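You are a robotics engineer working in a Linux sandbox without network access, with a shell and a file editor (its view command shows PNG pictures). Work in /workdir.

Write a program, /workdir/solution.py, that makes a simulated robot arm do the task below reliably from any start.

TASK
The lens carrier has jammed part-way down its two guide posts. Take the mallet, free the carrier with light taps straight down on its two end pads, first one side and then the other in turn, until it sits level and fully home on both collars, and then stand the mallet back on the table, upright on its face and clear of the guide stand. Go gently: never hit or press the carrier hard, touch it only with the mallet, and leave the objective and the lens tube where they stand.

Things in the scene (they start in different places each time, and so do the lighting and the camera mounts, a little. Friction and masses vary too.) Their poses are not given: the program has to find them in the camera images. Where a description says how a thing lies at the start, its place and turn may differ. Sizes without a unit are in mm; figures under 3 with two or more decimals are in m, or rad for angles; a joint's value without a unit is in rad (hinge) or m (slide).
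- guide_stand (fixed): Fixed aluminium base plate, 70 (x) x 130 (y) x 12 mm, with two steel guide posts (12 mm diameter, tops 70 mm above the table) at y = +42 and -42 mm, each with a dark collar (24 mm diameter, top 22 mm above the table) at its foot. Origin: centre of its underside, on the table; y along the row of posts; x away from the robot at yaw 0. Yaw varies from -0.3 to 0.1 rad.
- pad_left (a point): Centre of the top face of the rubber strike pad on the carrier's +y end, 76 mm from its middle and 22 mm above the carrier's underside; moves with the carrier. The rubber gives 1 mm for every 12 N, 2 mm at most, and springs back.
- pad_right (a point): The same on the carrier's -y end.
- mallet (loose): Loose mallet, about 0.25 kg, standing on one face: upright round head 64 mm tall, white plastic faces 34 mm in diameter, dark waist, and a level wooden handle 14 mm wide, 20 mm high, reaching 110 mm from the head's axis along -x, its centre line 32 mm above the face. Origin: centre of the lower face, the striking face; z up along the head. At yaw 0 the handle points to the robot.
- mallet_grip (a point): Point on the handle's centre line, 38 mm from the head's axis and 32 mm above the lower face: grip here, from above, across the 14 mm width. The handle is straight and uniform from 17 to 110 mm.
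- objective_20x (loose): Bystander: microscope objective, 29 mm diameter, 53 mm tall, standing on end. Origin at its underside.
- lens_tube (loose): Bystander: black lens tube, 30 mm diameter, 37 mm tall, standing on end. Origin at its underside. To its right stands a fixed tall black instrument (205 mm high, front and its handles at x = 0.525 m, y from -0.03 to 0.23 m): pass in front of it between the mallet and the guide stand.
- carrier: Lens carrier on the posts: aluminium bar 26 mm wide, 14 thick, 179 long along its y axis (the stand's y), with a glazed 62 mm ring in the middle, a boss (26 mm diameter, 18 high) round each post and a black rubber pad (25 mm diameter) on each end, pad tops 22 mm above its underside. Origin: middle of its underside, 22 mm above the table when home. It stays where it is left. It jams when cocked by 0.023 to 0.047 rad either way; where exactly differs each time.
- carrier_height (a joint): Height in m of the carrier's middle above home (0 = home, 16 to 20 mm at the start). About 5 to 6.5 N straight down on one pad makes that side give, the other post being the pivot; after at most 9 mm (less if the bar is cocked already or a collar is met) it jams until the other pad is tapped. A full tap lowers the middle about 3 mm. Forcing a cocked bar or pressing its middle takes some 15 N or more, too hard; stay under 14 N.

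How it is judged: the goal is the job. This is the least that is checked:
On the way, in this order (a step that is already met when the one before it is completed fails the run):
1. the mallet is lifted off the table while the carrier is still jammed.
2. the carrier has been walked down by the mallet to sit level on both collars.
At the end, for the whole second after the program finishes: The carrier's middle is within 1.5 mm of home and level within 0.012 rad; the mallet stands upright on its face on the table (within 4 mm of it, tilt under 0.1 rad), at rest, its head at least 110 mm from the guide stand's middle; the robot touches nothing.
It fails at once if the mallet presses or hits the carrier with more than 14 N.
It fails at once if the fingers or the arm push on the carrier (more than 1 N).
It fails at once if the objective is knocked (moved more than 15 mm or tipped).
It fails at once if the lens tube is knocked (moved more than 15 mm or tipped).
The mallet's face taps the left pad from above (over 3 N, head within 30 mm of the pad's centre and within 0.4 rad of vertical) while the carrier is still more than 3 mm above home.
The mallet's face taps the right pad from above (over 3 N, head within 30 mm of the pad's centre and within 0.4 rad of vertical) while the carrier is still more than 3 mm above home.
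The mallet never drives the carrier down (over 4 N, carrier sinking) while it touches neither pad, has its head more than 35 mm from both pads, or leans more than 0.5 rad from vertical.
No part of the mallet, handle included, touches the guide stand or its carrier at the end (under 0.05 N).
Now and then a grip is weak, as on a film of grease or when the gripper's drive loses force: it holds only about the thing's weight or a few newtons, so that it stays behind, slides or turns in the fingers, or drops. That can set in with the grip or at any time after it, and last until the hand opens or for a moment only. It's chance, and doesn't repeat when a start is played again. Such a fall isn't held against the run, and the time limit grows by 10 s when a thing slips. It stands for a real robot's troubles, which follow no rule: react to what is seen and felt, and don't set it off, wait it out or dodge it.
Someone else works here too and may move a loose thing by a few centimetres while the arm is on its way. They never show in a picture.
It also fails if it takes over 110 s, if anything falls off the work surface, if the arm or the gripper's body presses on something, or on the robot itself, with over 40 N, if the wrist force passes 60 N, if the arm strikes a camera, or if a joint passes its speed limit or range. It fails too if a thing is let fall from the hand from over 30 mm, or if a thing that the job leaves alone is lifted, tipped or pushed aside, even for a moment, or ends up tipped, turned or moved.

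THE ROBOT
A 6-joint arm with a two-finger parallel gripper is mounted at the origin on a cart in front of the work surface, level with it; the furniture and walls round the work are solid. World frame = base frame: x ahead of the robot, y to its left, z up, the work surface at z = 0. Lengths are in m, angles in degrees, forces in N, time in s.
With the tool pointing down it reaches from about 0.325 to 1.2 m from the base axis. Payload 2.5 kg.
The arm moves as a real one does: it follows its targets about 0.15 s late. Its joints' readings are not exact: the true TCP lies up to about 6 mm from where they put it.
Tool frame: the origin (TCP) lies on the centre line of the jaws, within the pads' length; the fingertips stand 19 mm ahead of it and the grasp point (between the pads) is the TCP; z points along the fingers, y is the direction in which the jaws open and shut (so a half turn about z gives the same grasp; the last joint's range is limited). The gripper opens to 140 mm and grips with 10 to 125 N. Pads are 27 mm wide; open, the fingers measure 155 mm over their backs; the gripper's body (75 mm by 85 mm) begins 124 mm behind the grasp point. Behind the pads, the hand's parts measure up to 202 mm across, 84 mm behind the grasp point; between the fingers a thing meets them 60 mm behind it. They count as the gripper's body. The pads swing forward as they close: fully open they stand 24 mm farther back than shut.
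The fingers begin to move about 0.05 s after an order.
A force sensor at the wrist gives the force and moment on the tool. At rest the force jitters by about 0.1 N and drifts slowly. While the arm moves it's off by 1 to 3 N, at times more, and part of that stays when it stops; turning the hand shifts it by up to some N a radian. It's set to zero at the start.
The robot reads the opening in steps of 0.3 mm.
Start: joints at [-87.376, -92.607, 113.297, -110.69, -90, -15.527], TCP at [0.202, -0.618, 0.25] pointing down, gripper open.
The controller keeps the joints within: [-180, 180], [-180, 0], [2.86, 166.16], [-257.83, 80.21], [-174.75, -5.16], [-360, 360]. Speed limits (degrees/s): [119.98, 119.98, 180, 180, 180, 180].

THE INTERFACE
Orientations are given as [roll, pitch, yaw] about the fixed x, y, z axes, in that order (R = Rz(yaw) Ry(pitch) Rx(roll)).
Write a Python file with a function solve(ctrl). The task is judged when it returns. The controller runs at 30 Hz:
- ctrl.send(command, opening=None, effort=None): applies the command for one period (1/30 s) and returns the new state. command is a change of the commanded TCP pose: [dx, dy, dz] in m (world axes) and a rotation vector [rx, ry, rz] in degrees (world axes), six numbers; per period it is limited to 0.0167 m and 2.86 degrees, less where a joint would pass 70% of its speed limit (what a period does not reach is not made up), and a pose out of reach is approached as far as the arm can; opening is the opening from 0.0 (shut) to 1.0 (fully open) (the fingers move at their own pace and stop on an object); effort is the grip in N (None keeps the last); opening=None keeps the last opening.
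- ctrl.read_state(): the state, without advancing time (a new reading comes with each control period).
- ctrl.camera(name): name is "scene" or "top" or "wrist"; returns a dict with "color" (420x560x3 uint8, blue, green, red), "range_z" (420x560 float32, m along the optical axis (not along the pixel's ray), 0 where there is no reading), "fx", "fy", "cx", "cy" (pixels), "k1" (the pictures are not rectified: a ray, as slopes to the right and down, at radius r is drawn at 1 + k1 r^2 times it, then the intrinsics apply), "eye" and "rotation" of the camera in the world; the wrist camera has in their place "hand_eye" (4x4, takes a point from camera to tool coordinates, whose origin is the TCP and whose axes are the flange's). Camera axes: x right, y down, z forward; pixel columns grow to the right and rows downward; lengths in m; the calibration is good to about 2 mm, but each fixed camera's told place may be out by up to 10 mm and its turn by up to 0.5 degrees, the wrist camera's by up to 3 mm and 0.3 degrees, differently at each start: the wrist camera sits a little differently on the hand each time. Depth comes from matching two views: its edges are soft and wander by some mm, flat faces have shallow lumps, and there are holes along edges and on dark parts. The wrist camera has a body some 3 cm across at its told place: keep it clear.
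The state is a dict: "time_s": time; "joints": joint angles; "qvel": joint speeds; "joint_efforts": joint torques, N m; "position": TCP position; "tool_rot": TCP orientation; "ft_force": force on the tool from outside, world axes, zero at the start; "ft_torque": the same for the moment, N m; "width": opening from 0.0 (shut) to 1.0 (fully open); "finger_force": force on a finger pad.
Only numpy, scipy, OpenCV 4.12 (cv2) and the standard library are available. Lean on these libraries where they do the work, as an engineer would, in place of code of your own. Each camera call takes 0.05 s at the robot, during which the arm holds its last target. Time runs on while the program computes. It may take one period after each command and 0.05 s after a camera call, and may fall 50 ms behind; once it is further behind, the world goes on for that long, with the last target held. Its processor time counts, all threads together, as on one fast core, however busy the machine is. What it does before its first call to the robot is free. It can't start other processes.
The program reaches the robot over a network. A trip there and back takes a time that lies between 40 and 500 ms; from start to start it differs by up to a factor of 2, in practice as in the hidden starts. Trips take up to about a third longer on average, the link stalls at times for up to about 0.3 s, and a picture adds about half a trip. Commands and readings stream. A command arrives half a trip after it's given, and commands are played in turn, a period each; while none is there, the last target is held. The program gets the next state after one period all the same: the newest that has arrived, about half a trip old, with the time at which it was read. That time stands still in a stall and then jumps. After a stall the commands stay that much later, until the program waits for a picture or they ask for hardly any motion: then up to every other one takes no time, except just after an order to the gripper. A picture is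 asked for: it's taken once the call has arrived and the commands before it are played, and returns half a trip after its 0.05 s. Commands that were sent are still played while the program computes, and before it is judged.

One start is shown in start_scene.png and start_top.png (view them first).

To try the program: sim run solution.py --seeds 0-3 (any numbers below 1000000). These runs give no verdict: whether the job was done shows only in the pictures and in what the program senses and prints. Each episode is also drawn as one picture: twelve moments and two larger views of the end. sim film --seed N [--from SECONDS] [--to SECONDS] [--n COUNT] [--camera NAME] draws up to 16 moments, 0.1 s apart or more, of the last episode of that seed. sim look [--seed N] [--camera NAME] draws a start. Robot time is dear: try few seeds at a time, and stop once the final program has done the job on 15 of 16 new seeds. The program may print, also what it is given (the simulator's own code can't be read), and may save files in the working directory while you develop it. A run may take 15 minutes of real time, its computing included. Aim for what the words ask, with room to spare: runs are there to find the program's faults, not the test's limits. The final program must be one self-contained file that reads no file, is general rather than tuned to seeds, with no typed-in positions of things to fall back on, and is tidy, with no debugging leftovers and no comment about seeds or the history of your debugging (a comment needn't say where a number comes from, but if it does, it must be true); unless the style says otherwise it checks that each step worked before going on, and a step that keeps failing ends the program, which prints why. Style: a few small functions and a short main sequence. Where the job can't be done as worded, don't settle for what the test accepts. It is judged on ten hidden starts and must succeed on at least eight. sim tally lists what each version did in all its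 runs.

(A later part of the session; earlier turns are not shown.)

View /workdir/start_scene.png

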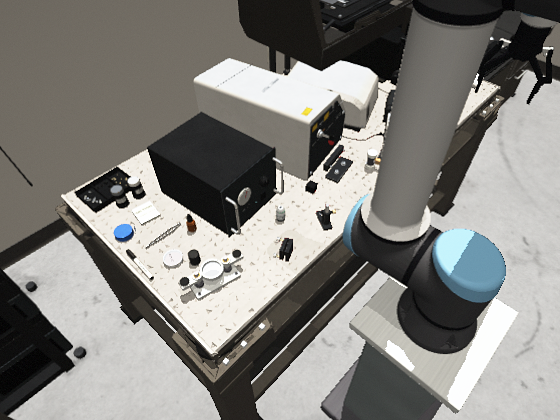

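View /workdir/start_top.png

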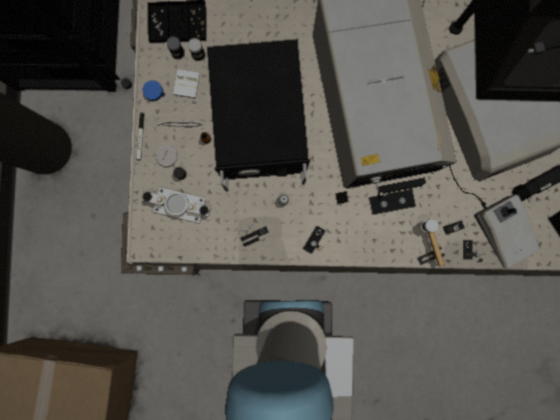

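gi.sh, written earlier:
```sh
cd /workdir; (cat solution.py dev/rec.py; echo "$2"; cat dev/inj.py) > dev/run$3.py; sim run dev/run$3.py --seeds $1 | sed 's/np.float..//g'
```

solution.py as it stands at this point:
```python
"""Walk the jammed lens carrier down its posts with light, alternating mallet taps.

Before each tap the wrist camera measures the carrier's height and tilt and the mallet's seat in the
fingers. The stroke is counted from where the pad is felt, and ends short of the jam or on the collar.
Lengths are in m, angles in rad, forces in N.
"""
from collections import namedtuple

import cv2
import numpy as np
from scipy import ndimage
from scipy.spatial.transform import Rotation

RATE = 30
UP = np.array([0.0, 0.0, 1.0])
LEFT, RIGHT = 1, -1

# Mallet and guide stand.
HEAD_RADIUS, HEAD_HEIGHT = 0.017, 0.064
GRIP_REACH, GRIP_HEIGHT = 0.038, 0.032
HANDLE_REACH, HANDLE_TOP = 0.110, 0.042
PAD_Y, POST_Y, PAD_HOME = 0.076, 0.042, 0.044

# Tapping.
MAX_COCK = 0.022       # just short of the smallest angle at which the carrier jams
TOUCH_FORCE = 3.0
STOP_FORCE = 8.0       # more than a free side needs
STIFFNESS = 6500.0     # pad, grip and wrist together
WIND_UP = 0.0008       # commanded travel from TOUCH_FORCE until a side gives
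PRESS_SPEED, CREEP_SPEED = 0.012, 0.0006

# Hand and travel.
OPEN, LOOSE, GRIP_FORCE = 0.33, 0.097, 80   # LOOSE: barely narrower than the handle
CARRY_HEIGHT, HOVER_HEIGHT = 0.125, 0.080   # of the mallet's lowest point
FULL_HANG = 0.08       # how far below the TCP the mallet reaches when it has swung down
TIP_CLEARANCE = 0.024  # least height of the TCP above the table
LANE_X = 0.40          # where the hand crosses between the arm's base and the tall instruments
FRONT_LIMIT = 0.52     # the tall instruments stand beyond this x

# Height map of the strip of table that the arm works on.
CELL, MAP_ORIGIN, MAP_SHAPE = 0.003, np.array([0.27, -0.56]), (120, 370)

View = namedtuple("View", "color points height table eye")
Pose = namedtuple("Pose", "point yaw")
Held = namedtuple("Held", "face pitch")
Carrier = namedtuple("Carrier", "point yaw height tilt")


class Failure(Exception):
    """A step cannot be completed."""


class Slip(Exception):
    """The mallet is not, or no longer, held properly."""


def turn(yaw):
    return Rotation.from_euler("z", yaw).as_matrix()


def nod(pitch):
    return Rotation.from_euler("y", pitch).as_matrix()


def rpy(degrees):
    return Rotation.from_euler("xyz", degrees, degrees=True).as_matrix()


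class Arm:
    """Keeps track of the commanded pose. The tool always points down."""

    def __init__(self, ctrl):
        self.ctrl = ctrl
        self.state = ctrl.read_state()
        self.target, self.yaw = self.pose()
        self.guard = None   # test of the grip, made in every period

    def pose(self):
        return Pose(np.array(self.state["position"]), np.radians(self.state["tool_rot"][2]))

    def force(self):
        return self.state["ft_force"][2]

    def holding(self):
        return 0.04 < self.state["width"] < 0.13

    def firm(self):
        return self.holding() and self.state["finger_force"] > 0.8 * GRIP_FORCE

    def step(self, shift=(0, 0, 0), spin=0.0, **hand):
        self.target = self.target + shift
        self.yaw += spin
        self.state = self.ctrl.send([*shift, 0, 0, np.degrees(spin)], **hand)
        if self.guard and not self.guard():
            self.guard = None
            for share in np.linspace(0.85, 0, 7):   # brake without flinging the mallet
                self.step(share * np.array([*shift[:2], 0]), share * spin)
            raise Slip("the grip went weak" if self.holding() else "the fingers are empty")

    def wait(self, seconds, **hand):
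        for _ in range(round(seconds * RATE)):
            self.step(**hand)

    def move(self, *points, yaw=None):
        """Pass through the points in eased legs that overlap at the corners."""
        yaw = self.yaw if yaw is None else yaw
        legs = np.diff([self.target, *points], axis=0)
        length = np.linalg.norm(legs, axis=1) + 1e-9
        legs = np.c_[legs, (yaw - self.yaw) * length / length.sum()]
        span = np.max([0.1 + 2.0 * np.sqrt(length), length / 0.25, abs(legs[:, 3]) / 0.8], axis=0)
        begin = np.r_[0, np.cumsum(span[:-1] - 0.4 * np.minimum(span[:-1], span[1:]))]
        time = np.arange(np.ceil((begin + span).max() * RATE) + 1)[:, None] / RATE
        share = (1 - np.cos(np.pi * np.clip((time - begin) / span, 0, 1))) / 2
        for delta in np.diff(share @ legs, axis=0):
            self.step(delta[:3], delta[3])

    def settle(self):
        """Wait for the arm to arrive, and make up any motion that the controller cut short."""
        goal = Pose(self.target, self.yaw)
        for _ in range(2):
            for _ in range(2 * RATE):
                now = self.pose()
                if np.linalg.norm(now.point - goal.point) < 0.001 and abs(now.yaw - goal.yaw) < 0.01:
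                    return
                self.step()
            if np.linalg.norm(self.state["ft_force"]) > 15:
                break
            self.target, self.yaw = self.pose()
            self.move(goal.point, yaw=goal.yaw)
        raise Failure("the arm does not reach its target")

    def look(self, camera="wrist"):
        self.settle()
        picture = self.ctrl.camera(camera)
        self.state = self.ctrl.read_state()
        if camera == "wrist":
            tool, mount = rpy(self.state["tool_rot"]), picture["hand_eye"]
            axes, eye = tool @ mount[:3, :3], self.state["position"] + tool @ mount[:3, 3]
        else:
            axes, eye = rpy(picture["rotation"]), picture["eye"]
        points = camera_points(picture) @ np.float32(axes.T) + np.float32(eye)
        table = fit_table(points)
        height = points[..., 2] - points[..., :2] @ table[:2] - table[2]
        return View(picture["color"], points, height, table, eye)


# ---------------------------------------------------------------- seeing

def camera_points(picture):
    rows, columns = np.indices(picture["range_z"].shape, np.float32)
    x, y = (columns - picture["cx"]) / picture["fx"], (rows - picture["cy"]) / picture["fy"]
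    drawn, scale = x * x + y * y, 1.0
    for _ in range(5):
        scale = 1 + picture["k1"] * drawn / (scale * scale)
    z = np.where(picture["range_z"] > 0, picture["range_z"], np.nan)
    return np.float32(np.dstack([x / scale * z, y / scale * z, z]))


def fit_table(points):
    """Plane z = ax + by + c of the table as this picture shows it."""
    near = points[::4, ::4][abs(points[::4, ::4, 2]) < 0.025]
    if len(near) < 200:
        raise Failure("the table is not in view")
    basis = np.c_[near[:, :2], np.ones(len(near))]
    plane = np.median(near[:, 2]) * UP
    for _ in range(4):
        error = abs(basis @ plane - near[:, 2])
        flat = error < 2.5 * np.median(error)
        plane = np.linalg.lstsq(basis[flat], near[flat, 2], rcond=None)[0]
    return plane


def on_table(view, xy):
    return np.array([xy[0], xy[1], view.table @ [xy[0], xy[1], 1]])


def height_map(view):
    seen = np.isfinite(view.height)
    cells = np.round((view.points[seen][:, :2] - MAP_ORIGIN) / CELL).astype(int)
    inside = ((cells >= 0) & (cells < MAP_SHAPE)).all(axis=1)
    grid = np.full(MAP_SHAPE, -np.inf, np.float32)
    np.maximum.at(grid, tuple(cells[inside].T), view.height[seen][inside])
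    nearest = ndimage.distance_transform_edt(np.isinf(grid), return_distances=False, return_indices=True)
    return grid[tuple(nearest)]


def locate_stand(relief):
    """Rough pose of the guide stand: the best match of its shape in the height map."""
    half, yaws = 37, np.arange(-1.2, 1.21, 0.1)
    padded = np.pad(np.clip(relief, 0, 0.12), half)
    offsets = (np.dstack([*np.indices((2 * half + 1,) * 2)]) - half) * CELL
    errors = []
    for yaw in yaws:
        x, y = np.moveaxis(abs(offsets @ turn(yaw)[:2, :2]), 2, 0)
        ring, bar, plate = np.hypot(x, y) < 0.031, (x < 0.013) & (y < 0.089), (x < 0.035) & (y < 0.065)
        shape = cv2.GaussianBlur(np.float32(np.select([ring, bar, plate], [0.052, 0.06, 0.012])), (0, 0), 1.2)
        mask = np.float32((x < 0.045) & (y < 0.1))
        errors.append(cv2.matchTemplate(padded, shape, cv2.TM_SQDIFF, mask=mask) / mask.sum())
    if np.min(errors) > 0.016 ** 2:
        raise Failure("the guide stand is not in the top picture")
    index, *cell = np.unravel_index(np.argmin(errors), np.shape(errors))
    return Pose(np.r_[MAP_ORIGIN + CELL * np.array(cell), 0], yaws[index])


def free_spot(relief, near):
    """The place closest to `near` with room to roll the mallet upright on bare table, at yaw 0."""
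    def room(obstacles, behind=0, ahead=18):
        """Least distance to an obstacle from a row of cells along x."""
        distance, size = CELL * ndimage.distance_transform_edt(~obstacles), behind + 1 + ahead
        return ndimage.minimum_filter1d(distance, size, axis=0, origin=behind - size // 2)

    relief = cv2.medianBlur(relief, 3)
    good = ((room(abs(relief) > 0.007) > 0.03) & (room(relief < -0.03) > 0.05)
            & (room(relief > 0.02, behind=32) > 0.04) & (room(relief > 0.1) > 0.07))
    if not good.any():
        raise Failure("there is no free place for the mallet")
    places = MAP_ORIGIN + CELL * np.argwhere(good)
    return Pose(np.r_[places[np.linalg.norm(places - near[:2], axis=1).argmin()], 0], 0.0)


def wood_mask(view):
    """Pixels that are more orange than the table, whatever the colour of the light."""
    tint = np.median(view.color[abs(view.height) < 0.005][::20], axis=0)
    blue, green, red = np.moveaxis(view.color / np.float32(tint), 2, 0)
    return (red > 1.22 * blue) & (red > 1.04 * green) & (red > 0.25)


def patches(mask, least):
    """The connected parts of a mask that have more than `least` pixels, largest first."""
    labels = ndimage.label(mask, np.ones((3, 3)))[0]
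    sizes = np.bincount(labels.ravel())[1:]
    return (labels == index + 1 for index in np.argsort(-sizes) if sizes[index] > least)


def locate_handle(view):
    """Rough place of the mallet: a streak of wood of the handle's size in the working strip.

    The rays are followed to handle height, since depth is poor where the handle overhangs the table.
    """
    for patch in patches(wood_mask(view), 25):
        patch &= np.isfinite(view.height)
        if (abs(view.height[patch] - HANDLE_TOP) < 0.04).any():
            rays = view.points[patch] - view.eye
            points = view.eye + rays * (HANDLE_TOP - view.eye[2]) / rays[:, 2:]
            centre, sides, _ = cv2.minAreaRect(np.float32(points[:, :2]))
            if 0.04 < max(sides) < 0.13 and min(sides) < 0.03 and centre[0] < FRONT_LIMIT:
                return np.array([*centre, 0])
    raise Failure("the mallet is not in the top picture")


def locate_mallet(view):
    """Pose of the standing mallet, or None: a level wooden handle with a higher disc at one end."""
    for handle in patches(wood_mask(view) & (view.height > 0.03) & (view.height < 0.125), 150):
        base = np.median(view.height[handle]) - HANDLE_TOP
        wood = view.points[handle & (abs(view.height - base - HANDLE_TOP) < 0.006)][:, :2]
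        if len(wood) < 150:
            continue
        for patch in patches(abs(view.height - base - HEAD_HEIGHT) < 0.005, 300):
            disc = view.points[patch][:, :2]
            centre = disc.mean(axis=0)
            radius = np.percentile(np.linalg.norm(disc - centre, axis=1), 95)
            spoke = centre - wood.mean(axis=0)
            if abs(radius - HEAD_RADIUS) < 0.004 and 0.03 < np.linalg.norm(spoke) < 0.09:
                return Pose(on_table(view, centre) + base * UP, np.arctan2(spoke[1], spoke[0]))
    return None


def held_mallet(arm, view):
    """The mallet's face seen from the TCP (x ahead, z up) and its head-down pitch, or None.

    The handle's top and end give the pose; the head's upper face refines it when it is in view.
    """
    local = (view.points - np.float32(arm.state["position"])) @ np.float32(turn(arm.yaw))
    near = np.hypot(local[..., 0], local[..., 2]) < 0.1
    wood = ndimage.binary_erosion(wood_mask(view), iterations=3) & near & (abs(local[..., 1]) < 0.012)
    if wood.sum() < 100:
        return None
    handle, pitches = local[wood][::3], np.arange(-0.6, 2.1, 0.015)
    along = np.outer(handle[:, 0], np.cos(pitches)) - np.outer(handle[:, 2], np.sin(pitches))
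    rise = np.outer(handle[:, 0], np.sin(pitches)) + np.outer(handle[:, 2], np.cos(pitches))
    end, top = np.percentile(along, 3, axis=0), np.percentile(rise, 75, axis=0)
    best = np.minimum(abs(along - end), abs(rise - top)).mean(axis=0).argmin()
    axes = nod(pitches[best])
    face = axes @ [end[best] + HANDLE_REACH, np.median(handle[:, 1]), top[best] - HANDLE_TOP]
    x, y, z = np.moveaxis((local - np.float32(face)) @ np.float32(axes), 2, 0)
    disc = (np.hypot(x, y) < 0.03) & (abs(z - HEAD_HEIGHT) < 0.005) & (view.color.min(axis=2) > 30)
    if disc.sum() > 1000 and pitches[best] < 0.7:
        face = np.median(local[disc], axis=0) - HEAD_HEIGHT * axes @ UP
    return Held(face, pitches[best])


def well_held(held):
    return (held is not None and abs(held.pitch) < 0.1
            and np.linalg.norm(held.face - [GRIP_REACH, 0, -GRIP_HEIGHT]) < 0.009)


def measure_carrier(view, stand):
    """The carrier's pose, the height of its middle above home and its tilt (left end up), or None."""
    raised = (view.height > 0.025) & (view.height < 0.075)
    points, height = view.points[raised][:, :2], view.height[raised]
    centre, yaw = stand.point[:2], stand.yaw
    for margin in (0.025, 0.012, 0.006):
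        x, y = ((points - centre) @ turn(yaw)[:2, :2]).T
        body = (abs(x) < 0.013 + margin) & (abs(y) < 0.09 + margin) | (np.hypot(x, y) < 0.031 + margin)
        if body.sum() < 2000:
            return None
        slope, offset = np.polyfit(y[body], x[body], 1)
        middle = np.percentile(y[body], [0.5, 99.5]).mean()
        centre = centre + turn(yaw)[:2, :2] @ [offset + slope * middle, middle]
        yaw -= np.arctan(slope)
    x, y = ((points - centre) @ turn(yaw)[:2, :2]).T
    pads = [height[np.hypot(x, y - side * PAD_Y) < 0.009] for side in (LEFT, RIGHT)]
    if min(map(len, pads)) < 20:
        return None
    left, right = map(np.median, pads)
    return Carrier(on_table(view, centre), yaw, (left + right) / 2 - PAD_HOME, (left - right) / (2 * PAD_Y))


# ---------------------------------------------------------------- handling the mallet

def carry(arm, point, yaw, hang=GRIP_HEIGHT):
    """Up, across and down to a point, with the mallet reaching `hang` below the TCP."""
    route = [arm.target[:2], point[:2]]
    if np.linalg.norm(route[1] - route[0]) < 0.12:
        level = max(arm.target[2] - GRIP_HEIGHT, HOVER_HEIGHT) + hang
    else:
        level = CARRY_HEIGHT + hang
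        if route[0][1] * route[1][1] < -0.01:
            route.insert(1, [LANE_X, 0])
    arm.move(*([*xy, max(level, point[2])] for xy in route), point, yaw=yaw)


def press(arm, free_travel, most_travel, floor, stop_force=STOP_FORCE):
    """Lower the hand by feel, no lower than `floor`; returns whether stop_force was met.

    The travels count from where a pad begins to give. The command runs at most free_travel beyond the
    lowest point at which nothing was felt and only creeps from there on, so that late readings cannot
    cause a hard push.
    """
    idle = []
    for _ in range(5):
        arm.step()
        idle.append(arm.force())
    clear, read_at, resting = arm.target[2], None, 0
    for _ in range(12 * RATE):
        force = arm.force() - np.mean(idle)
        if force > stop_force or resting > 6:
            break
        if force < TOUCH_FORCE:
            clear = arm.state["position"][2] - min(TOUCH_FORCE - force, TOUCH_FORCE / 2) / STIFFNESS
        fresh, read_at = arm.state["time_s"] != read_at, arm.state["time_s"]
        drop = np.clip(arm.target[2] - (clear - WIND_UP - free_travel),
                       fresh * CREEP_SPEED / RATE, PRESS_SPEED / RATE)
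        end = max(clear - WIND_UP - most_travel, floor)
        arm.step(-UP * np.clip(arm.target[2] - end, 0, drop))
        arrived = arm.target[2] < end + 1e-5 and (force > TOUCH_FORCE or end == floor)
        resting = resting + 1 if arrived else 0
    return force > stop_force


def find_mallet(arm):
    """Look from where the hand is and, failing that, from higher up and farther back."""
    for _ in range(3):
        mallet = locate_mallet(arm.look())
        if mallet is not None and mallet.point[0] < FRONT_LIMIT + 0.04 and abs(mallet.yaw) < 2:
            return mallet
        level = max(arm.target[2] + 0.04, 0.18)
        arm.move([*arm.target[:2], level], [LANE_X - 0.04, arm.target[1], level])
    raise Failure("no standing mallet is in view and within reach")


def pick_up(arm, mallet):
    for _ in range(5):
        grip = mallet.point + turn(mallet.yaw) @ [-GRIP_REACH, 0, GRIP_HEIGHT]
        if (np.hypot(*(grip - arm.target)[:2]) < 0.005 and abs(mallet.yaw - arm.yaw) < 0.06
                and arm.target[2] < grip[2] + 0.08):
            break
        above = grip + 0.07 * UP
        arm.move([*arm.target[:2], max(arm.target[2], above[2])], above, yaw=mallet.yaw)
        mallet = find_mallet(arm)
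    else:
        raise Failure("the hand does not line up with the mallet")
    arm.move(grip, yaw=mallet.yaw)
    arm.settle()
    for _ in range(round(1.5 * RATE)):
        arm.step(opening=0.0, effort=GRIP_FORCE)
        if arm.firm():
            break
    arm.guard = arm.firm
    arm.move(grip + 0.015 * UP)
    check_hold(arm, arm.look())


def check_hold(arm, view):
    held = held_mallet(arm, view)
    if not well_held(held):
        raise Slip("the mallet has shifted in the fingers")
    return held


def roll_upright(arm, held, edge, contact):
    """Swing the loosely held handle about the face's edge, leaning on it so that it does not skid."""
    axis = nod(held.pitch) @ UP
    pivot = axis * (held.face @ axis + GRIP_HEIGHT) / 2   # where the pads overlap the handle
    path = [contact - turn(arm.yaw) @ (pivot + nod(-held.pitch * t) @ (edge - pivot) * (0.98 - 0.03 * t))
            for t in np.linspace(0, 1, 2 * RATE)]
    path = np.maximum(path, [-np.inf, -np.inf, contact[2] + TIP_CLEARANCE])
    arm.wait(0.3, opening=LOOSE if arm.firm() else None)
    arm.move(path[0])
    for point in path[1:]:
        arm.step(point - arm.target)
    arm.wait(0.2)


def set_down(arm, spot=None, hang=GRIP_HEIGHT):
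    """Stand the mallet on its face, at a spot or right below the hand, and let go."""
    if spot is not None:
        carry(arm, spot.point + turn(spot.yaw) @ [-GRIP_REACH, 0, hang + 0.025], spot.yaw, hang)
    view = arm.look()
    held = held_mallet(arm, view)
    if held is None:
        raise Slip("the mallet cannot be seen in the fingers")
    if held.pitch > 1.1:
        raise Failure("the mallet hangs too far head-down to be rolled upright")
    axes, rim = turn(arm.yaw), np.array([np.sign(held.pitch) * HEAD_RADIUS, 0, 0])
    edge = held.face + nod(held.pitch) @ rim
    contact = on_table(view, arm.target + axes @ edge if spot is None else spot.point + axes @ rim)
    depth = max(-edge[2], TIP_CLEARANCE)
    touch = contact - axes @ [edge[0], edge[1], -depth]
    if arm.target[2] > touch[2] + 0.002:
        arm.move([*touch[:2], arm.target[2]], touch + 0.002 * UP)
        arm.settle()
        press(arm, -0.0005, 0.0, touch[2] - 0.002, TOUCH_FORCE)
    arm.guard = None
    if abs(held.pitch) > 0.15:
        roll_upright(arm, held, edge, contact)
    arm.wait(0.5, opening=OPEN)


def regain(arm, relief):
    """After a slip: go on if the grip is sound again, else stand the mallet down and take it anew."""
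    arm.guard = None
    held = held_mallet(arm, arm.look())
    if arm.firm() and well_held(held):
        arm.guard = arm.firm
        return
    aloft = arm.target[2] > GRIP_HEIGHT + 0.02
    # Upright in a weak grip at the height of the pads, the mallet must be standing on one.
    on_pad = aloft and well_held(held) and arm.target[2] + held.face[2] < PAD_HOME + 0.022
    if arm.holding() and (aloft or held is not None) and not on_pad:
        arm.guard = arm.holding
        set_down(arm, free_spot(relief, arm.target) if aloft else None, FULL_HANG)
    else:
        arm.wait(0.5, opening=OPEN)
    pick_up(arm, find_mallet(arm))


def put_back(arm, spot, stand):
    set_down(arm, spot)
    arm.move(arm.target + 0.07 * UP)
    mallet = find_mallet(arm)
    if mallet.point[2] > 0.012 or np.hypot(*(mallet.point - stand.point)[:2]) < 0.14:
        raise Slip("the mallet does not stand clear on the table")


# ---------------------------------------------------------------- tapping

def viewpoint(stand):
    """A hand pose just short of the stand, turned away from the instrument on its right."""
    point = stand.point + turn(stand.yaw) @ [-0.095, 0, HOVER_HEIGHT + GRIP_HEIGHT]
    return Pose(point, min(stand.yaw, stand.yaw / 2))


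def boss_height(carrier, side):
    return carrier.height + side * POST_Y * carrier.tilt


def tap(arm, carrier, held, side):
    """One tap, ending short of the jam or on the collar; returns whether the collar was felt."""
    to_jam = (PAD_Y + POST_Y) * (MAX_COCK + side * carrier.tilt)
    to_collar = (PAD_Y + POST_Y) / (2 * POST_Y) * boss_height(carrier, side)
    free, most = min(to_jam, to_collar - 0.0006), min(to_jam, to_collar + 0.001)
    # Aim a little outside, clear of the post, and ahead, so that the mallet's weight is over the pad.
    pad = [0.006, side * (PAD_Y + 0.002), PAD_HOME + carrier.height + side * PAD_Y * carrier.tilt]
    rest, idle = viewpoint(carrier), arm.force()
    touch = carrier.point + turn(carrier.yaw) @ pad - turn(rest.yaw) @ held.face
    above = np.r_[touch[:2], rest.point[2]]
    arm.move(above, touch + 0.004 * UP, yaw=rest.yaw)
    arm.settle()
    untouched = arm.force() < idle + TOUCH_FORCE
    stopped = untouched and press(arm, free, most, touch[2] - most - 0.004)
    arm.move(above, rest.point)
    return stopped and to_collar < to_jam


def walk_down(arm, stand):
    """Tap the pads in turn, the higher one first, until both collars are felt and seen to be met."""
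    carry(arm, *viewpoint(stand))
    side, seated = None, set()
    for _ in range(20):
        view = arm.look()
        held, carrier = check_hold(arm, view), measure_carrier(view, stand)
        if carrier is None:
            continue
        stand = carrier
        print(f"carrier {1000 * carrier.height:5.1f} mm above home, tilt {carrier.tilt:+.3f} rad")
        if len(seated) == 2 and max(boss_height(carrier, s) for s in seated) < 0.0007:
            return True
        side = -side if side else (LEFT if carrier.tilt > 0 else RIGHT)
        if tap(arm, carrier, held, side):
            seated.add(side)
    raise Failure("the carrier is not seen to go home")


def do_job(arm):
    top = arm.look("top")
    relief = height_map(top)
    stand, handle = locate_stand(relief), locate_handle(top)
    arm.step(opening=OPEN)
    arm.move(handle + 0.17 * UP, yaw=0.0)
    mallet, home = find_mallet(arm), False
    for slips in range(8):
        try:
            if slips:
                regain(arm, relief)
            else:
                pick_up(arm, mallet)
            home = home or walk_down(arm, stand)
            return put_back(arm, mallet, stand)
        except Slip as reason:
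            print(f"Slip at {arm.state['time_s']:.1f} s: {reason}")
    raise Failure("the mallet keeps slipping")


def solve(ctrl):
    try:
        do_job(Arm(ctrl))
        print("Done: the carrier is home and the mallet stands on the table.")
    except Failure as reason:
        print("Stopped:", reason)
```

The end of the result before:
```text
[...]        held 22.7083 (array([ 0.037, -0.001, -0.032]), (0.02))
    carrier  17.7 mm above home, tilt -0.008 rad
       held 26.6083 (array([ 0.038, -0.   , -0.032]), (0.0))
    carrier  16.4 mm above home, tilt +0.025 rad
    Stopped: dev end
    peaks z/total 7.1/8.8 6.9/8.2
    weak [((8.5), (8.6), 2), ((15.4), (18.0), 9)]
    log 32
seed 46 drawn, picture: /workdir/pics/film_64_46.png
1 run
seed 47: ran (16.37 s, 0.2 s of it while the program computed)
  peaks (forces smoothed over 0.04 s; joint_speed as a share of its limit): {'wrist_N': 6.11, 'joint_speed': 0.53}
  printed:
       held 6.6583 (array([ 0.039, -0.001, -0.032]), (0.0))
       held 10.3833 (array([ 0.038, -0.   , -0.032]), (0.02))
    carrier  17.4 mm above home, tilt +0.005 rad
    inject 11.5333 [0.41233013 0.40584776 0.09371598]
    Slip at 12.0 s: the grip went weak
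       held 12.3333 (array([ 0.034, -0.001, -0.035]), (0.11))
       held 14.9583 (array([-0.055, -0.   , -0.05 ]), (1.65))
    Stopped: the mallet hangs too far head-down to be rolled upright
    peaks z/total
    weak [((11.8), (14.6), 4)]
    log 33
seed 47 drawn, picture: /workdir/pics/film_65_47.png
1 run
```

```bash
cd /workdir; python3 - <<'E'
s=open('solution.py').read()
s=s.replace('''    on_pad = aloft and well_held(held) and arm.target[2] + held.face[2] < PAD_HOME + 0.022
''','''    on_pad = (aloft and held is not None and not arm.firm() and abs(held.pitch) < 0.2
              and 0.035 < arm.target[2] + held.face[2] < 0.066)
''')
open('solution.py','w').write(s)
E
C="INJ_W0=13.88;INJ_W1=13.88;INJ_RATE=.005;"
bash dev/gi.sh 47-48 "$C INJ_END=26;INJ_T=11;INJ_N=9999;INJ_IF=lambda s:.07<s['position'][2]<.094 and s['position'][1]>.19" c; awk 'length>120' solution.py; grep -n DEV solution.py; wc -l solution.py
```

```text
seed 47: ran (18.12 s, 0.21 s of it while the program computed)
  peaks (forces smoothed over 0.04 s; joint_speed as a share of its limit): {'wrist_N': 6.21, 'joint_speed': 0.53}
  printed:
       held 6.6417 (array([ 0.039, -0.001, -0.032]), (0.0))
       held 10.2917 (array([ 0.038, -0.001, -0.032]), (0.02))
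    carrier  17.4 mm above home, tilt +0.006 rad
    inject 11.45 [0.41239116 0.40596192 0.09327745]
    Slip at 11.9 s: the grip went weak
       held 12.275 (array([ 0.035, -0.001, -0.035]), (0.11))
    Stopped: no standing mallet is in view and within reach
    peaks z/total 4.4/4.7
    weak [((11.7), (12.5), 3)]
    log 34
seed 48: ran (27.61 s, 0.2 s of it while the program computed)
  peaks (forces smoothed over 0.04 s; joint_speed as a share of its limit): {'wrist_N': 7.7, 'joint_speed': 0.47}; upsets: ['mallet was moved 16 mm at 2.1 s']
  printed:
       held 7.8833 (array([ 0.038,  0.001, -0.032]), (0.02))
       held 11.5417 (array([ 0.038,  0.001, -0.032]), (0.02))
    carrier  18.4 mm above home, tilt +0.006 rad
    inject 13.4583 [0.45412758 0.39506392 0.09380564]
    Slip at 14.0 s: the grip went weak
       held 14.525 (array([ 0.038,  0.001, -0.032]), (0.0))
       held 17.5583 (array([ 0.038,  0.001, -0.032]), (0.0))
       held 19.2667 (array([ 0.038,  0.001, -0.032]), (0.0))
    carrier  17.0 mm above home, tilt -0.025 rad
       held 23.725 (array([ 0.038,  0.001, -0.032]), (0.0))
    carrier  15.0 mm above home, tilt +0.024 rad
    Stopped: dev end
    peaks z/total 6.9/8.2 6.9/8.1 5.0/5.3
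    weak [((13.8), (14.8), 3)]
    log 35
seed 47 drawn, picture: /workdir/pics/film_67_47.png
seed 48 drawn, picture: /workdir/pics/film_67_48.png
2 run
541 solution.py
```

```bash
cd /workdir; python3 - <<'E'
s=open('solution.py').read()
i=s.index("    aloft = arm.target[2]"); j=s.index("    pick_up(arm, find_mallet(arm))",i)
s=s[:i]+'''    aloft = arm.target[2] > GRIP_HEIGHT + 0.02
    if not arm.holding() or (held is None and not aloft):
        arm.wait(0.5, opening=OPEN)
    elif held and not arm.firm() and abs(held.pitch) < 0.2 and 0.035 < arm.target[2] + held.face[2] < 0.066:
        # Upright in a weak grip at this height, it rests on a pad: ease it flat and take it from there.
        press(arm, 0.0, 0.0, arm.target[2] - 0.04 * max(held.pitch, 0), TOUCH_FORCE)
        arm.wait(0.5, opening=OPEN)
    else:
        arm.guard = arm.holding
        set_down(arm, free_spot(relief, arm.target) if aloft else None, FULL_HANG)
'''+s[j:]
open('solution.py','w').write(s)
E
C="INJ_W0=13.88;INJ_W1=13.88;INJ_RATE=.005;"
bash dev/gi.sh 47 "$C INJ_END=26;INJ_T=11;INJ_N=9999;INJ_IF=lambda s:.07<s['position'][2]<.094 and s['position'][1]>.19" c; sed -n '285,560p' solution.py
```

```text
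seed 47: ran (27.51 s, 0.23 s of it while the program computed)
  peaks (forces smoothed over 0.04 s; joint_speed as a share of its limit): {'wrist_N': 6.06, 'joint_speed': 0.53}
  printed:
       held 6.675 (array([ 0.038, -0.001, -0.032]), (0.02))
       held 10.375 (array([ 0.039, -0.   , -0.032]), (0.0))
    carrier  17.4 mm above home, tilt +0.005 rad
    inject 11.525 [0.41145048 0.40584455 0.09372201]
    Slip at 12.0 s: the grip went weak
       held 12.325 (array([ 0.035, -0.001, -0.035]), (0.09))
       held 16.825 (array([ 0.037, -0.001, -0.032]), (0.02))
       held 18.3417 (array([ 0.037, -0.001, -0.032]), (0.02))
    carrier  17.4 mm above home, tilt +0.005 rad
       held 22.475 (array([ 0.037, -0.001, -0.032]), (0.02))
    carrier  16.1 mm above home, tilt -0.024 rad
    Stopped: dev end
    peaks z/total 4.9/5.6 6.5/7.2 6.6/7.4
    weak [((11.8), (14.2), 3)]
    log 36
seed 47 drawn, picture: /workdir/pics/film_68_47.png
1 run
    x, y, z = np.moveaxis((local - np.float32(face)) @ np.float32(axes), 2, 0)
    disc = (np.hypot(x, y) < 0.03) & (abs(z - HEAD_HEIGHT) < 0.005) & (view.color.min(axis=2) > 30)
    if disc.sum() > 1000 and pitches[best] < 0.7:
        face = np.median(local[disc], axis=0) - HEAD_HEIGHT * axes @ UP
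    return Held(face, pitches[best])


def well_held(held):
    return (held is not None and abs(held.pitch) < 0.1
            and np.linalg.norm(held.face - [GRIP_REACH, 0, -GRIP_HEIGHT]) < 0.009)


def measure_carrier(view, stand):
    """The carrier's pose, the height of its middle above home and its tilt (left end up), or None."""
    raised = (view.height > 0.025) & (view.height < 0.075)
    points, height = view.points[raised][:, :2], view.height[raised]
    centre, yaw = stand.point[:2], stand.yaw
    for margin in (0.025, 0.012, 0.006):
        x, y = ((points - centre) @ turn(yaw)[:2, :2]).T
        body = (abs(x) < 0.013 + margin) & (abs(y) < 0.09 + margin) | (np.hypot(x, y) < 0.031 + margin)
        if body.sum() < 2000:
            return None
        slope, offset = np.polyfit(y[body], x[body], 1)
        middle = np.percentile(y[body], [0.5, 99.5]).mean()
        centre = centre + turn(yaw)[:2, :2] @ [offset + slope * middle, middle]
        yaw -= np.arctan(slope)
    x, y = ((points - centre) @ turn(yaw)[:2, :2]).T
    pads = [height[np.hypot(x, y - side * PAD_Y) < 0.009] for side in (LEFT, RIGHT)]
    if min(map(len, pads)) < 20:
        return None
    left, right = map(np.median, pads)
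    return Carrier(on_table(view, centre), yaw, (left + right) / 2 - PAD_HOME, (left - right) / (2 * PAD_Y))


# ---------------------------------------------------------------- handling the mallet

def carry(arm, point, yaw, hang=GRIP_HEIGHT):
    """Up, across and down to a point, with the mallet reaching `hang` below the TCP."""
    route = [arm.target[:2], point[:2]]
    if np.linalg.norm(route[1] - route[0]) < 0.12:
        level = max(arm.target[2] - GRIP_HEIGHT, HOVER_HEIGHT) + hang
    else:
        level = CARRY_HEIGHT + hang
        if route[0][1] * route[1][1] < -0.01:
            route.insert(1, [LANE_X, 0])
    arm.move(*([*xy, max(level, point[2])] for xy in route), point, yaw=yaw)


def press(arm, free_travel, most_travel, floor, stop_force=STOP_FORCE):
    """Lower the hand by feel, no lower than `floor`; returns whether stop_force was met.

    The travels count from where a pad begins to give. The command runs at most free_travel beyond the
    lowest point at which nothing was felt and only creeps from there on, so that late readings cannot
    cause a hard push.
    """
    idle = []
    for _ in range(5):
        arm.step()
        idle.append(arm.force())
    clear, read_at, resting = arm.target[2], None, 0
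    for _ in range(12 * RATE):
        force = arm.force() - np.mean(idle)
        if force > stop_force or resting > 6:
            break
        if force < TOUCH_FORCE:
            clear = arm.state["position"][2] - min(TOUCH_FORCE - force, TOUCH_FORCE / 2) / STIFFNESS
        fresh, read_at = arm.state["time_s"] != read_at, arm.state["time_s"]
        drop = np.clip(arm.target[2] - (clear - WIND_UP - free_travel),
                       fresh * CREEP_SPEED / RATE, PRESS_SPEED / RATE)
        end = max(clear - WIND_UP - most_travel, floor)
        arm.step(-UP * np.clip(arm.target[2] - end, 0, drop))
        arrived = arm.target[2] < end + 1e-5 and (force > TOUCH_FORCE or end == floor)
        resting = resting + 1 if arrived else 0
    return force > stop_force


def find_mallet(arm):
    """Look from where the hand is and, failing that, from higher up and farther back."""
    for _ in range(3):
        mallet = locate_mallet(arm.look())
        if mallet is not None and mallet.point[0] < FRONT_LIMIT + 0.04 and abs(mallet.yaw) < 2:
            return mallet
        level = max(arm.target[2] + 0.04, 0.18)
        arm.move([*arm.target[:2], level], [LANE_X - 0.04, arm.target[1], level])
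    raise Failure("no standing mallet is in view and within reach")


def pick_up(arm, mallet):
    for _ in range(5):
        grip = mallet.point + turn(mallet.yaw) @ [-GRIP_REACH, 0, GRIP_HEIGHT]
        if (np.hypot(*(grip - arm.target)[:2]) < 0.005 and abs(mallet.yaw - arm.yaw) < 0.06
                and arm.target[2] < grip[2] + 0.08):
            break
        above = grip + 0.07 * UP
        arm.move([*arm.target[:2], max(arm.target[2], above[2])], above, yaw=mallet.yaw)
        mallet = find_mallet(arm)
    else:
        raise Failure("the hand does not line up with the mallet")
    arm.move(grip, yaw=mallet.yaw)
    arm.settle()
    for _ in range(round(1.5 * RATE)):
        arm.step(opening=0.0, effort=GRIP_FORCE)
        if arm.firm():
            break
    arm.guard = arm.firm
    arm.move(grip + 0.015 * UP)
    check_hold(arm, arm.look())


def check_hold(arm, view):
    held = held_mallet(arm, view)
    if not well_held(held):
        raise Slip("the mallet has shifted in the fingers")
    return held


def roll_upright(arm, held, edge, contact):
    """Swing the loosely held handle about the face's edge, leaning on it so that it does not skid."""
    axis = nod(held.pitch) @ UP
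    pivot = axis * (held.face @ axis + GRIP_HEIGHT) / 2   # where the pads overlap the handle
    path = [contact - turn(arm.yaw) @ (pivot + nod(-held.pitch * t) @ (edge - pivot) * (0.98 - 0.03 * t))
            for t in np.linspace(0, 1, 2 * RATE)]
    path = np.maximum(path, [-np.inf, -np.inf, contact[2] + TIP_CLEARANCE])
    arm.wait(0.3, opening=LOOSE if arm.firm() else None)
    arm.move(path[0])
    for point in path[1:]:
        arm.step(point - arm.target)
    arm.wait(0.2)


def set_down(arm, spot=None, hang=GRIP_HEIGHT):
    """Stand the mallet on its face, at a spot or right below the hand, and let go."""
    if spot is not None:
        carry(arm, spot.point + turn(spot.yaw) @ [-GRIP_REACH, 0, hang + 0.025], spot.yaw, hang)
    view = arm.look()
    held = held_mallet(arm, view)
    if held is None:
        raise Slip("the mallet cannot be seen in the fingers")
    if held.pitch > 1.1:
        raise Failure("the mallet hangs too far head-down to be rolled upright")
    axes, rim = turn(arm.yaw), np.array([np.sign(held.pitch) * HEAD_RADIUS, 0, 0])
    edge = held.face + nod(held.pitch) @ rim
    contact = on_table(view, arm.target + axes @ edge if spot is None else spot.point + axes @ rim)
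    depth = max(-edge[2], TIP_CLEARANCE)
    touch = contact - axes @ [edge[0], edge[1], -depth]
    if arm.target[2] > touch[2] + 0.002:
        arm.move([*touch[:2], arm.target[2]], touch + 0.002 * UP)
        arm.settle()
        press(arm, -0.0005, 0.0, touch[2] - 0.002, TOUCH_FORCE)
    arm.guard = None
    if abs(held.pitch) > 0.15:
        roll_upright(arm, held, edge, contact)
    arm.wait(0.5, opening=OPEN)


def regain(arm, relief):
    """After a slip: go on if the grip is sound again, else stand the mallet down and take it anew."""
    arm.guard = None
    held = held_mallet(arm, arm.look())
    if arm.firm() and well_held(held):
        arm.guard = arm.firm
        return
    aloft = arm.target[2] > GRIP_HEIGHT + 0.02
    if not arm.holding() or (held is None and not aloft):
        arm.wait(0.5, opening=OPEN)
    elif held and not arm.firm() and abs(held.pitch) < 0.2 and 0.035 < arm.target[2] + held.face[2] < 0.066:
        # Upright in a weak grip at this height, it rests on a pad: ease it flat and take it from there.
        press(arm, 0.0, 0.0, arm.target[2] - 0.04 * max(held.pitch, 0), TOUCH_FORCE)
        arm.wait(0.5, opening=OPEN)
    else:
        arm.guard = arm.holding
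        set_down(arm, free_spot(relief, arm.target) if aloft else None, FULL_HANG)
    pick_up(arm, find_mallet(arm))


def put_back(arm, spot, stand):
    set_down(arm, spot)
    arm.move(arm.target + 0.07 * UP)
    mallet = find_mallet(arm)
    if mallet.point[2] > 0.012 or np.hypot(*(mallet.point - stand.point)[:2]) < 0.14:
        raise Slip("the mallet does not stand clear on the table")


# ---------------------------------------------------------------- tapping

def viewpoint(stand):
    """A hand pose just short of the stand, turned away from the instrument on its right."""
    point = stand.point + turn(stand.yaw) @ [-0.095, 0, HOVER_HEIGHT + GRIP_HEIGHT]
    return Pose(point, min(stand.yaw, stand.yaw / 2))


def boss_height(carrier, side):
    return carrier.height + side * POST_Y * carrier.tilt


def tap(arm, carrier, held, side):
    """One tap, ending short of the jam or on the collar; returns whether the collar was felt."""
    to_jam = (PAD_Y + POST_Y) * (MAX_COCK + side * carrier.tilt)
    to_collar = (PAD_Y + POST_Y) / (2 * POST_Y) * boss_height(carrier, side)
    free, most = min(to_jam, to_collar - 0.0006), min(to_jam, to_collar + 0.001)
    # Aim a little outside, clear of the post, and ahead, so that the mallet's weight is over the pad.
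    pad = [0.006, side * (PAD_Y + 0.002), PAD_HOME + carrier.height + side * PAD_Y * carrier.tilt]
    rest, idle = viewpoint(carrier), arm.force()
    touch = carrier.point + turn(carrier.yaw) @ pad - turn(rest.yaw) @ held.face
    above = np.r_[touch[:2], rest.point[2]]
    arm.move(above, touch + 0.004 * UP, yaw=rest.yaw)
    arm.settle()
    untouched = arm.force() < idle + TOUCH_FORCE
    stopped = untouched and press(arm, free, most, touch[2] - most - 0.004)
    arm.move(above, rest.point)
    return stopped and to_collar < to_jam


def walk_down(arm, stand):
    """Tap the pads in turn, the higher one first, until both collars are felt and seen to be met."""
    carry(arm, *viewpoint(stand))
    side, seated = None, set()
    for _ in range(20):
        view = arm.look()
        held, carrier = check_hold(arm, view), measure_carrier(view, stand)
        if carrier is None:
            continue
        stand = carrier
        print(f"carrier {1000 * carrier.height:5.1f} mm above home, tilt {carrier.tilt:+.3f} rad")
        if len(seated) == 2 and max(boss_height(carrier, s) for s in seated) < 0.0007:
            return True
        side = -side if side else (LEFT if carrier.tilt > 0 else RIGHT)
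        if tap(arm, carrier, held, side):
            seated.add(side)
    raise Failure("the carrier is not seen to go home")


def do_job(arm):
    top = arm.look("top")
    relief = height_map(top)
    stand, handle = locate_stand(relief), locate_handle(top)
    arm.step(opening=OPEN)
    arm.move(handle + 0.17 * UP, yaw=0.0)
    mallet, home = find_mallet(arm), False
    for slips in range(8):
        try:
            if slips:
                regain(arm, relief)
            else:
                pick_up(arm, mallet)
            home = home or walk_down(arm, stand)
            return put_back(arm, mallet, stand)
        except Slip as reason:
            print(f"Slip at {arm.state['time_s']:.1f} s: {reason}")
    raise Failure("the mallet keeps slipping")


def solve(ctrl):
    try:
        do_job(Arm(ctrl))
        print("Done: the carrier is home and the mallet stands on the table.")
    except Failure as reason:
        print("Stopped:", reason)
```

```bash
cd /workdir; sim run solution.py --seeds 200-215 > dev/final.txt; python3 - <<'E'
import re
t=open('/workdir/dev/final.txt').read()
for b in re.split(r'\n(?=seed \d+:)',t):
    L=b.split('\n'); c=[l.strip() for l in L if 'above home' in l]
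    print(L[0][:32],re.sub(r'.*\): ','',L[1]),'\n    taps',len(c)-1,'|',c[-1] if c else '','|',*[l.strip()[:60] for l in L if re.search('Slip|Done|Stopped|Error',l)])
E
tail -3 dev/final.txt
```

```text
seed 200: ran (67.71 s, 0.23 s o {'wrist_N': 8.55, 'joint_speed': 0.5} 
    taps 11 | carrier  -0.1 mm above home, tilt +0.000 rad | Done: the carrier is home and the mallet stands on the table
seed 201: ran (70.7 s, 0.22 s of {'wrist_N': 8.4, 'joint_speed': 0.5} 
    taps 11 | carrier  -0.0 mm above home, tilt +0.000 rad | Done: the carrier is home and the mallet stands on the table
seed 202: ran (66.36 s, 0.23 s o {'wrist_N': 8.52, 'joint_speed': 0.54} 
    taps 11 | carrier  -0.0 mm above home, tilt +0.000 rad | Done: the carrier is home and the mallet stands on the table
seed 203: ran (70.54 s, 0.22 s o {'wrist_N': 7.75, 'joint_speed': 0.49}; upsets: ['mallet was moved 23 mm at 2.6 s'] 
    taps 11 | carrier  -0.0 mm above home, tilt +0.001 rad | Done: the carrier is home and the mallet stands on the table
seed 204: ran (76.8 s, 0.22 s of {'wrist_N': 8.39, 'joint_speed': 0.45} 
    taps 11 | carrier  -0.2 mm above home, tilt +0.001 rad | Done: the carrier is home and the mallet stands on the table
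seed 205: ran (76.22 s, 0.21 s o {'wrist_N': 7.56, 'joint_speed': 0.52}; upsets: ['mallet was moved 21 mm at 2.0 s'] 
    taps 11 | carrier  -0.1 mm above home, tilt -0.000 rad | Done: the carrier is home and the mallet stands on the table
seed 206: ran (61.73 s, 0.23 s o {'wrist_N': 8.11, 'joint_speed': 0.5}; upsets: ['mallet was moved 22 mm at 2.0 s'] 
    taps 10 | carrier  -0.0 mm above home, tilt +0.001 rad | Done: the carrier is home and the mallet stands on the table
seed 207: ran (72.33 s, 0.23 s o {'wrist_N': 7.78, 'joint_speed': 0.45}; upsets: ['mallet was moved 16 mm at 2.1 s'] 
    taps 11 | carrier  -0.0 mm above home, tilt -0.000 rad | Slip at 7.0 s: the grip went weak Done: the carrier is home and the mallet stands on the table
seed 208: ran (84.67 s, 0.21 s o {'wrist_N': 9.3, 'joint_speed': 0.5} 
    taps 12 | carrier  -0.3 mm above home, tilt +0.001 rad | Done: the carrier is home and the mallet stands on the table
seed 209: ran (78.19 s, 0.21 s o {'wrist_N': 9.12, 'joint_speed': 0.48} 
    taps 12 | carrier  -0.2 mm above home, tilt +0.001 rad | Done: the carrier is home and the mallet stands on the table
seed 210: ran (67.63 s, 0.23 s o {'wrist_N': 7.63, 'joint_speed': 0.52}; upsets: ['mallet was moved 23 mm at 2.0 s'] 
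    taps 11 | carrier  -0.2 mm above home, tilt +0.001 rad | Done: the carrier is home and the mallet stands on the table
seed 211: ran (75.84 s, 0.24 s o {'wrist_N': 7.71, 'joint_speed': 0.49}; upsets: ['mallet was moved 22 mm at 2.0 s'] 
    taps 12 | carrier   0.0 mm above home, tilt +0.001 rad | Done: the carrier is home and the mallet stands on the table
seed 212: ran (64.61 s, 0.23 s o {'wrist_N': 7.6, 'joint_speed': 0.48} 
    taps 11 | carrier   0.2 mm above home, tilt +0.000 rad | Done: the carrier is home and the mallet stands on the table
seed 213: ran (69.33 s, 0.23 s o {'wrist_N': 8.36, 'joint_speed': 0.5} 
    taps 11 | carrier  -0.1 mm above home, tilt -0.000 rad | Slip at 5.8 s: the grip went weak Slip at 8.8 s: the grip went weak Done: the carrier is home and the mallet stands on the table
seed 214: ran (66.93 s, 0.23 s o {'wrist_N': 8.03, 'joint_speed': 0.47}; upsets: ['mallet was moved 24 mm at 1.8 s'] 
    taps 11 | carrier  -0.0 mm above home, tilt +0.000 rad | Done: the carrier is home and the mallet stands on the table
seed 215: ran (72.97 s, 0.22 s o {'wrist_N': 7.89, 'joint_speed': 0.48}; upsets: ['mallet was moved 25 mm at 1.9 s'] 
    taps 11 | carrier  -0.1 mm above home, tilt +0.001 rad | Done: the carrier is home and the mallet stands on the table
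seed 214 drawn, picture: /workdir/pics/film_84_214.png
seed 215 drawn, picture: /workdir/pics/film_84_215.png
16 run
```

View /workdir/pics/film_84_213.png

```bash
cd /workdir; python3 - <<'E'
import cv2,numpy as np
ims=[cv2.imread(f'pics/film_84_{s}.png')[675:,600:][150:330,90:530] for s in range(200,216)]
cv2.imwrite('dev/o1.png',np.vstack([np.hstack(ims[i:i+4]) for i in range(0,16,4)]))
E
sim tally | tail -30
```

View /workdir/dev/o1.png

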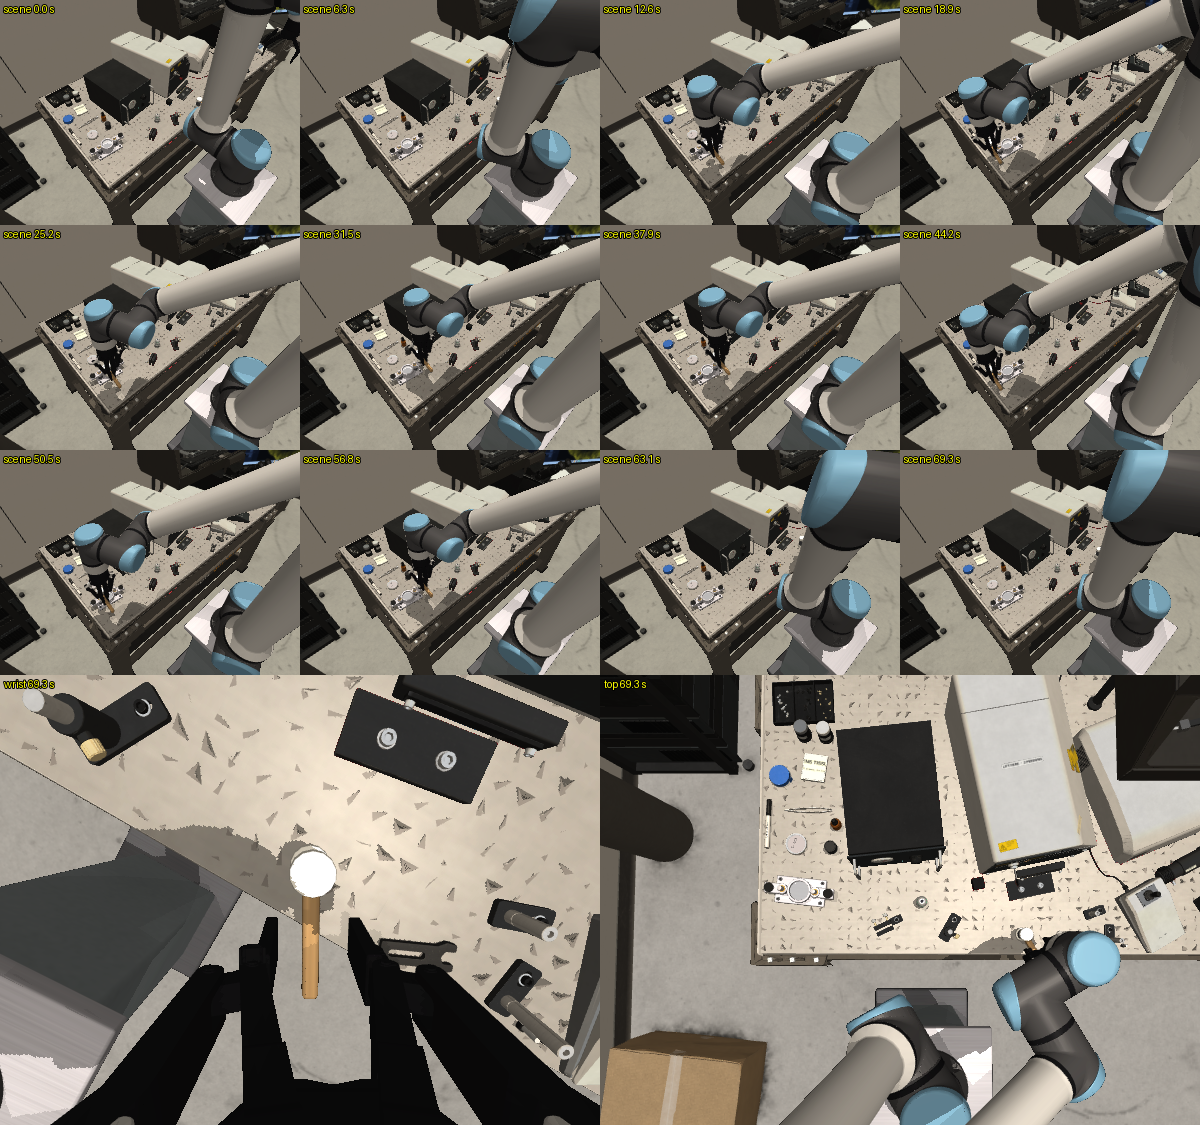

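```text
versions 1-12: 49 runs
version 13, dev/runb.py: 1 runs, on seeds 46; peak wrist force 60 N, highest fall 0 mm, largest shift of a thing to be left alone 0 mm
version 14, dev/runc.py: 1 runs, on seeds 47; peak wrist force 61 N, highest fall 0 mm, largest shift of a thing to be left alone 0 mm
version 15, dev/run.py: 8 runs, on seeds 100-107; peak wrist force 9 N, highest fall 0 mm, largest shift of a thing to be left alone 0 mm
version 16, dev/runa.py: 1 runs, on seeds 45; peak wrist force 6 N, highest fall 0 mm, largest shift of a thing to be left alone 0 mm
version 17, dev/runb.py: 1 runs, on seeds 46; peak wrist force 8 N, highest fall 0 mm, largest shift of a thing to be left alone 0 mm
version 18, dev/runc.py: 1 runs, on seeds 47; peak wrist force 6 N, highest fall 693 mm, largest shift of a thing to be left alone 0 mm
version 19, dev/runa.py: 1 runs, on seeds 45; peak wrist force 7 N, highest fall 0 mm, largest shift of a thing to be left alone 0 mm
version 20, dev/runb.py: 1 runs, on seeds 46; peak wrist force 11 N, highest fall 0 mm, largest shift of a thing to be left alone 0 mm
version 21, dev/runc.py: 1 runs, on seeds 47; peak wrist force 6 N, highest fall 0 mm, largest shift of a thing to be left alone 0 mm
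version 22, dev/runc.py: 2 runs, on seeds 47-48; peak wrist force 8 N, highest fall 805 mm, largest shift of a thing to be left alone 0 mm
version 23, dev/runc.py: 1 runs, on seeds 47; peak wrist force 6 N, highest fall 0 mm, largest shift of a thing to be left alone 0 mm
version 24, solution.py as it stands: 16 runs, on seeds 200-215; peak wrist force 9 N, highest fall 0 mm, largest shift of a thing to be left alone 0 mm
```

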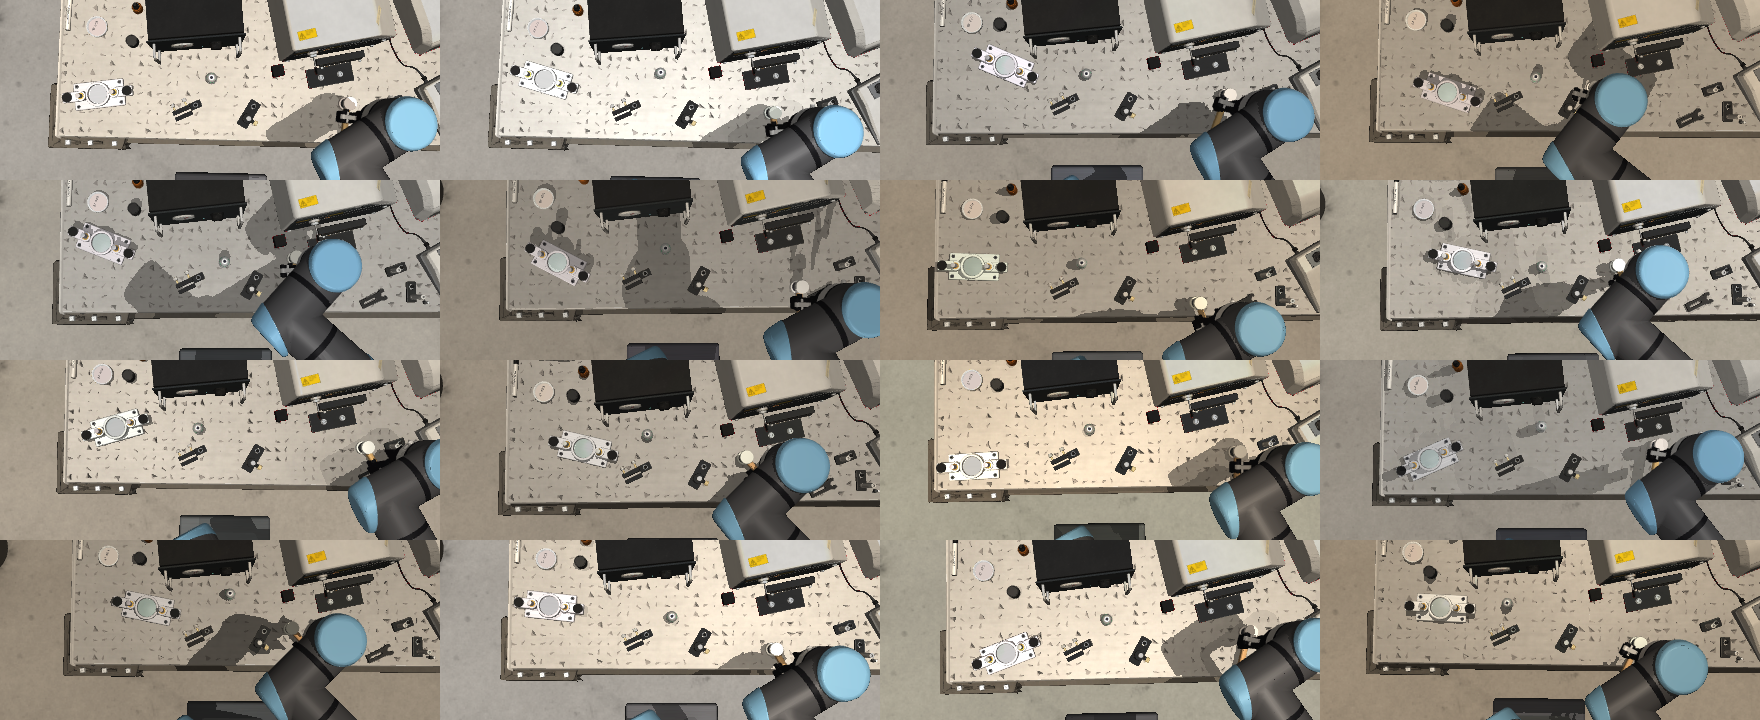

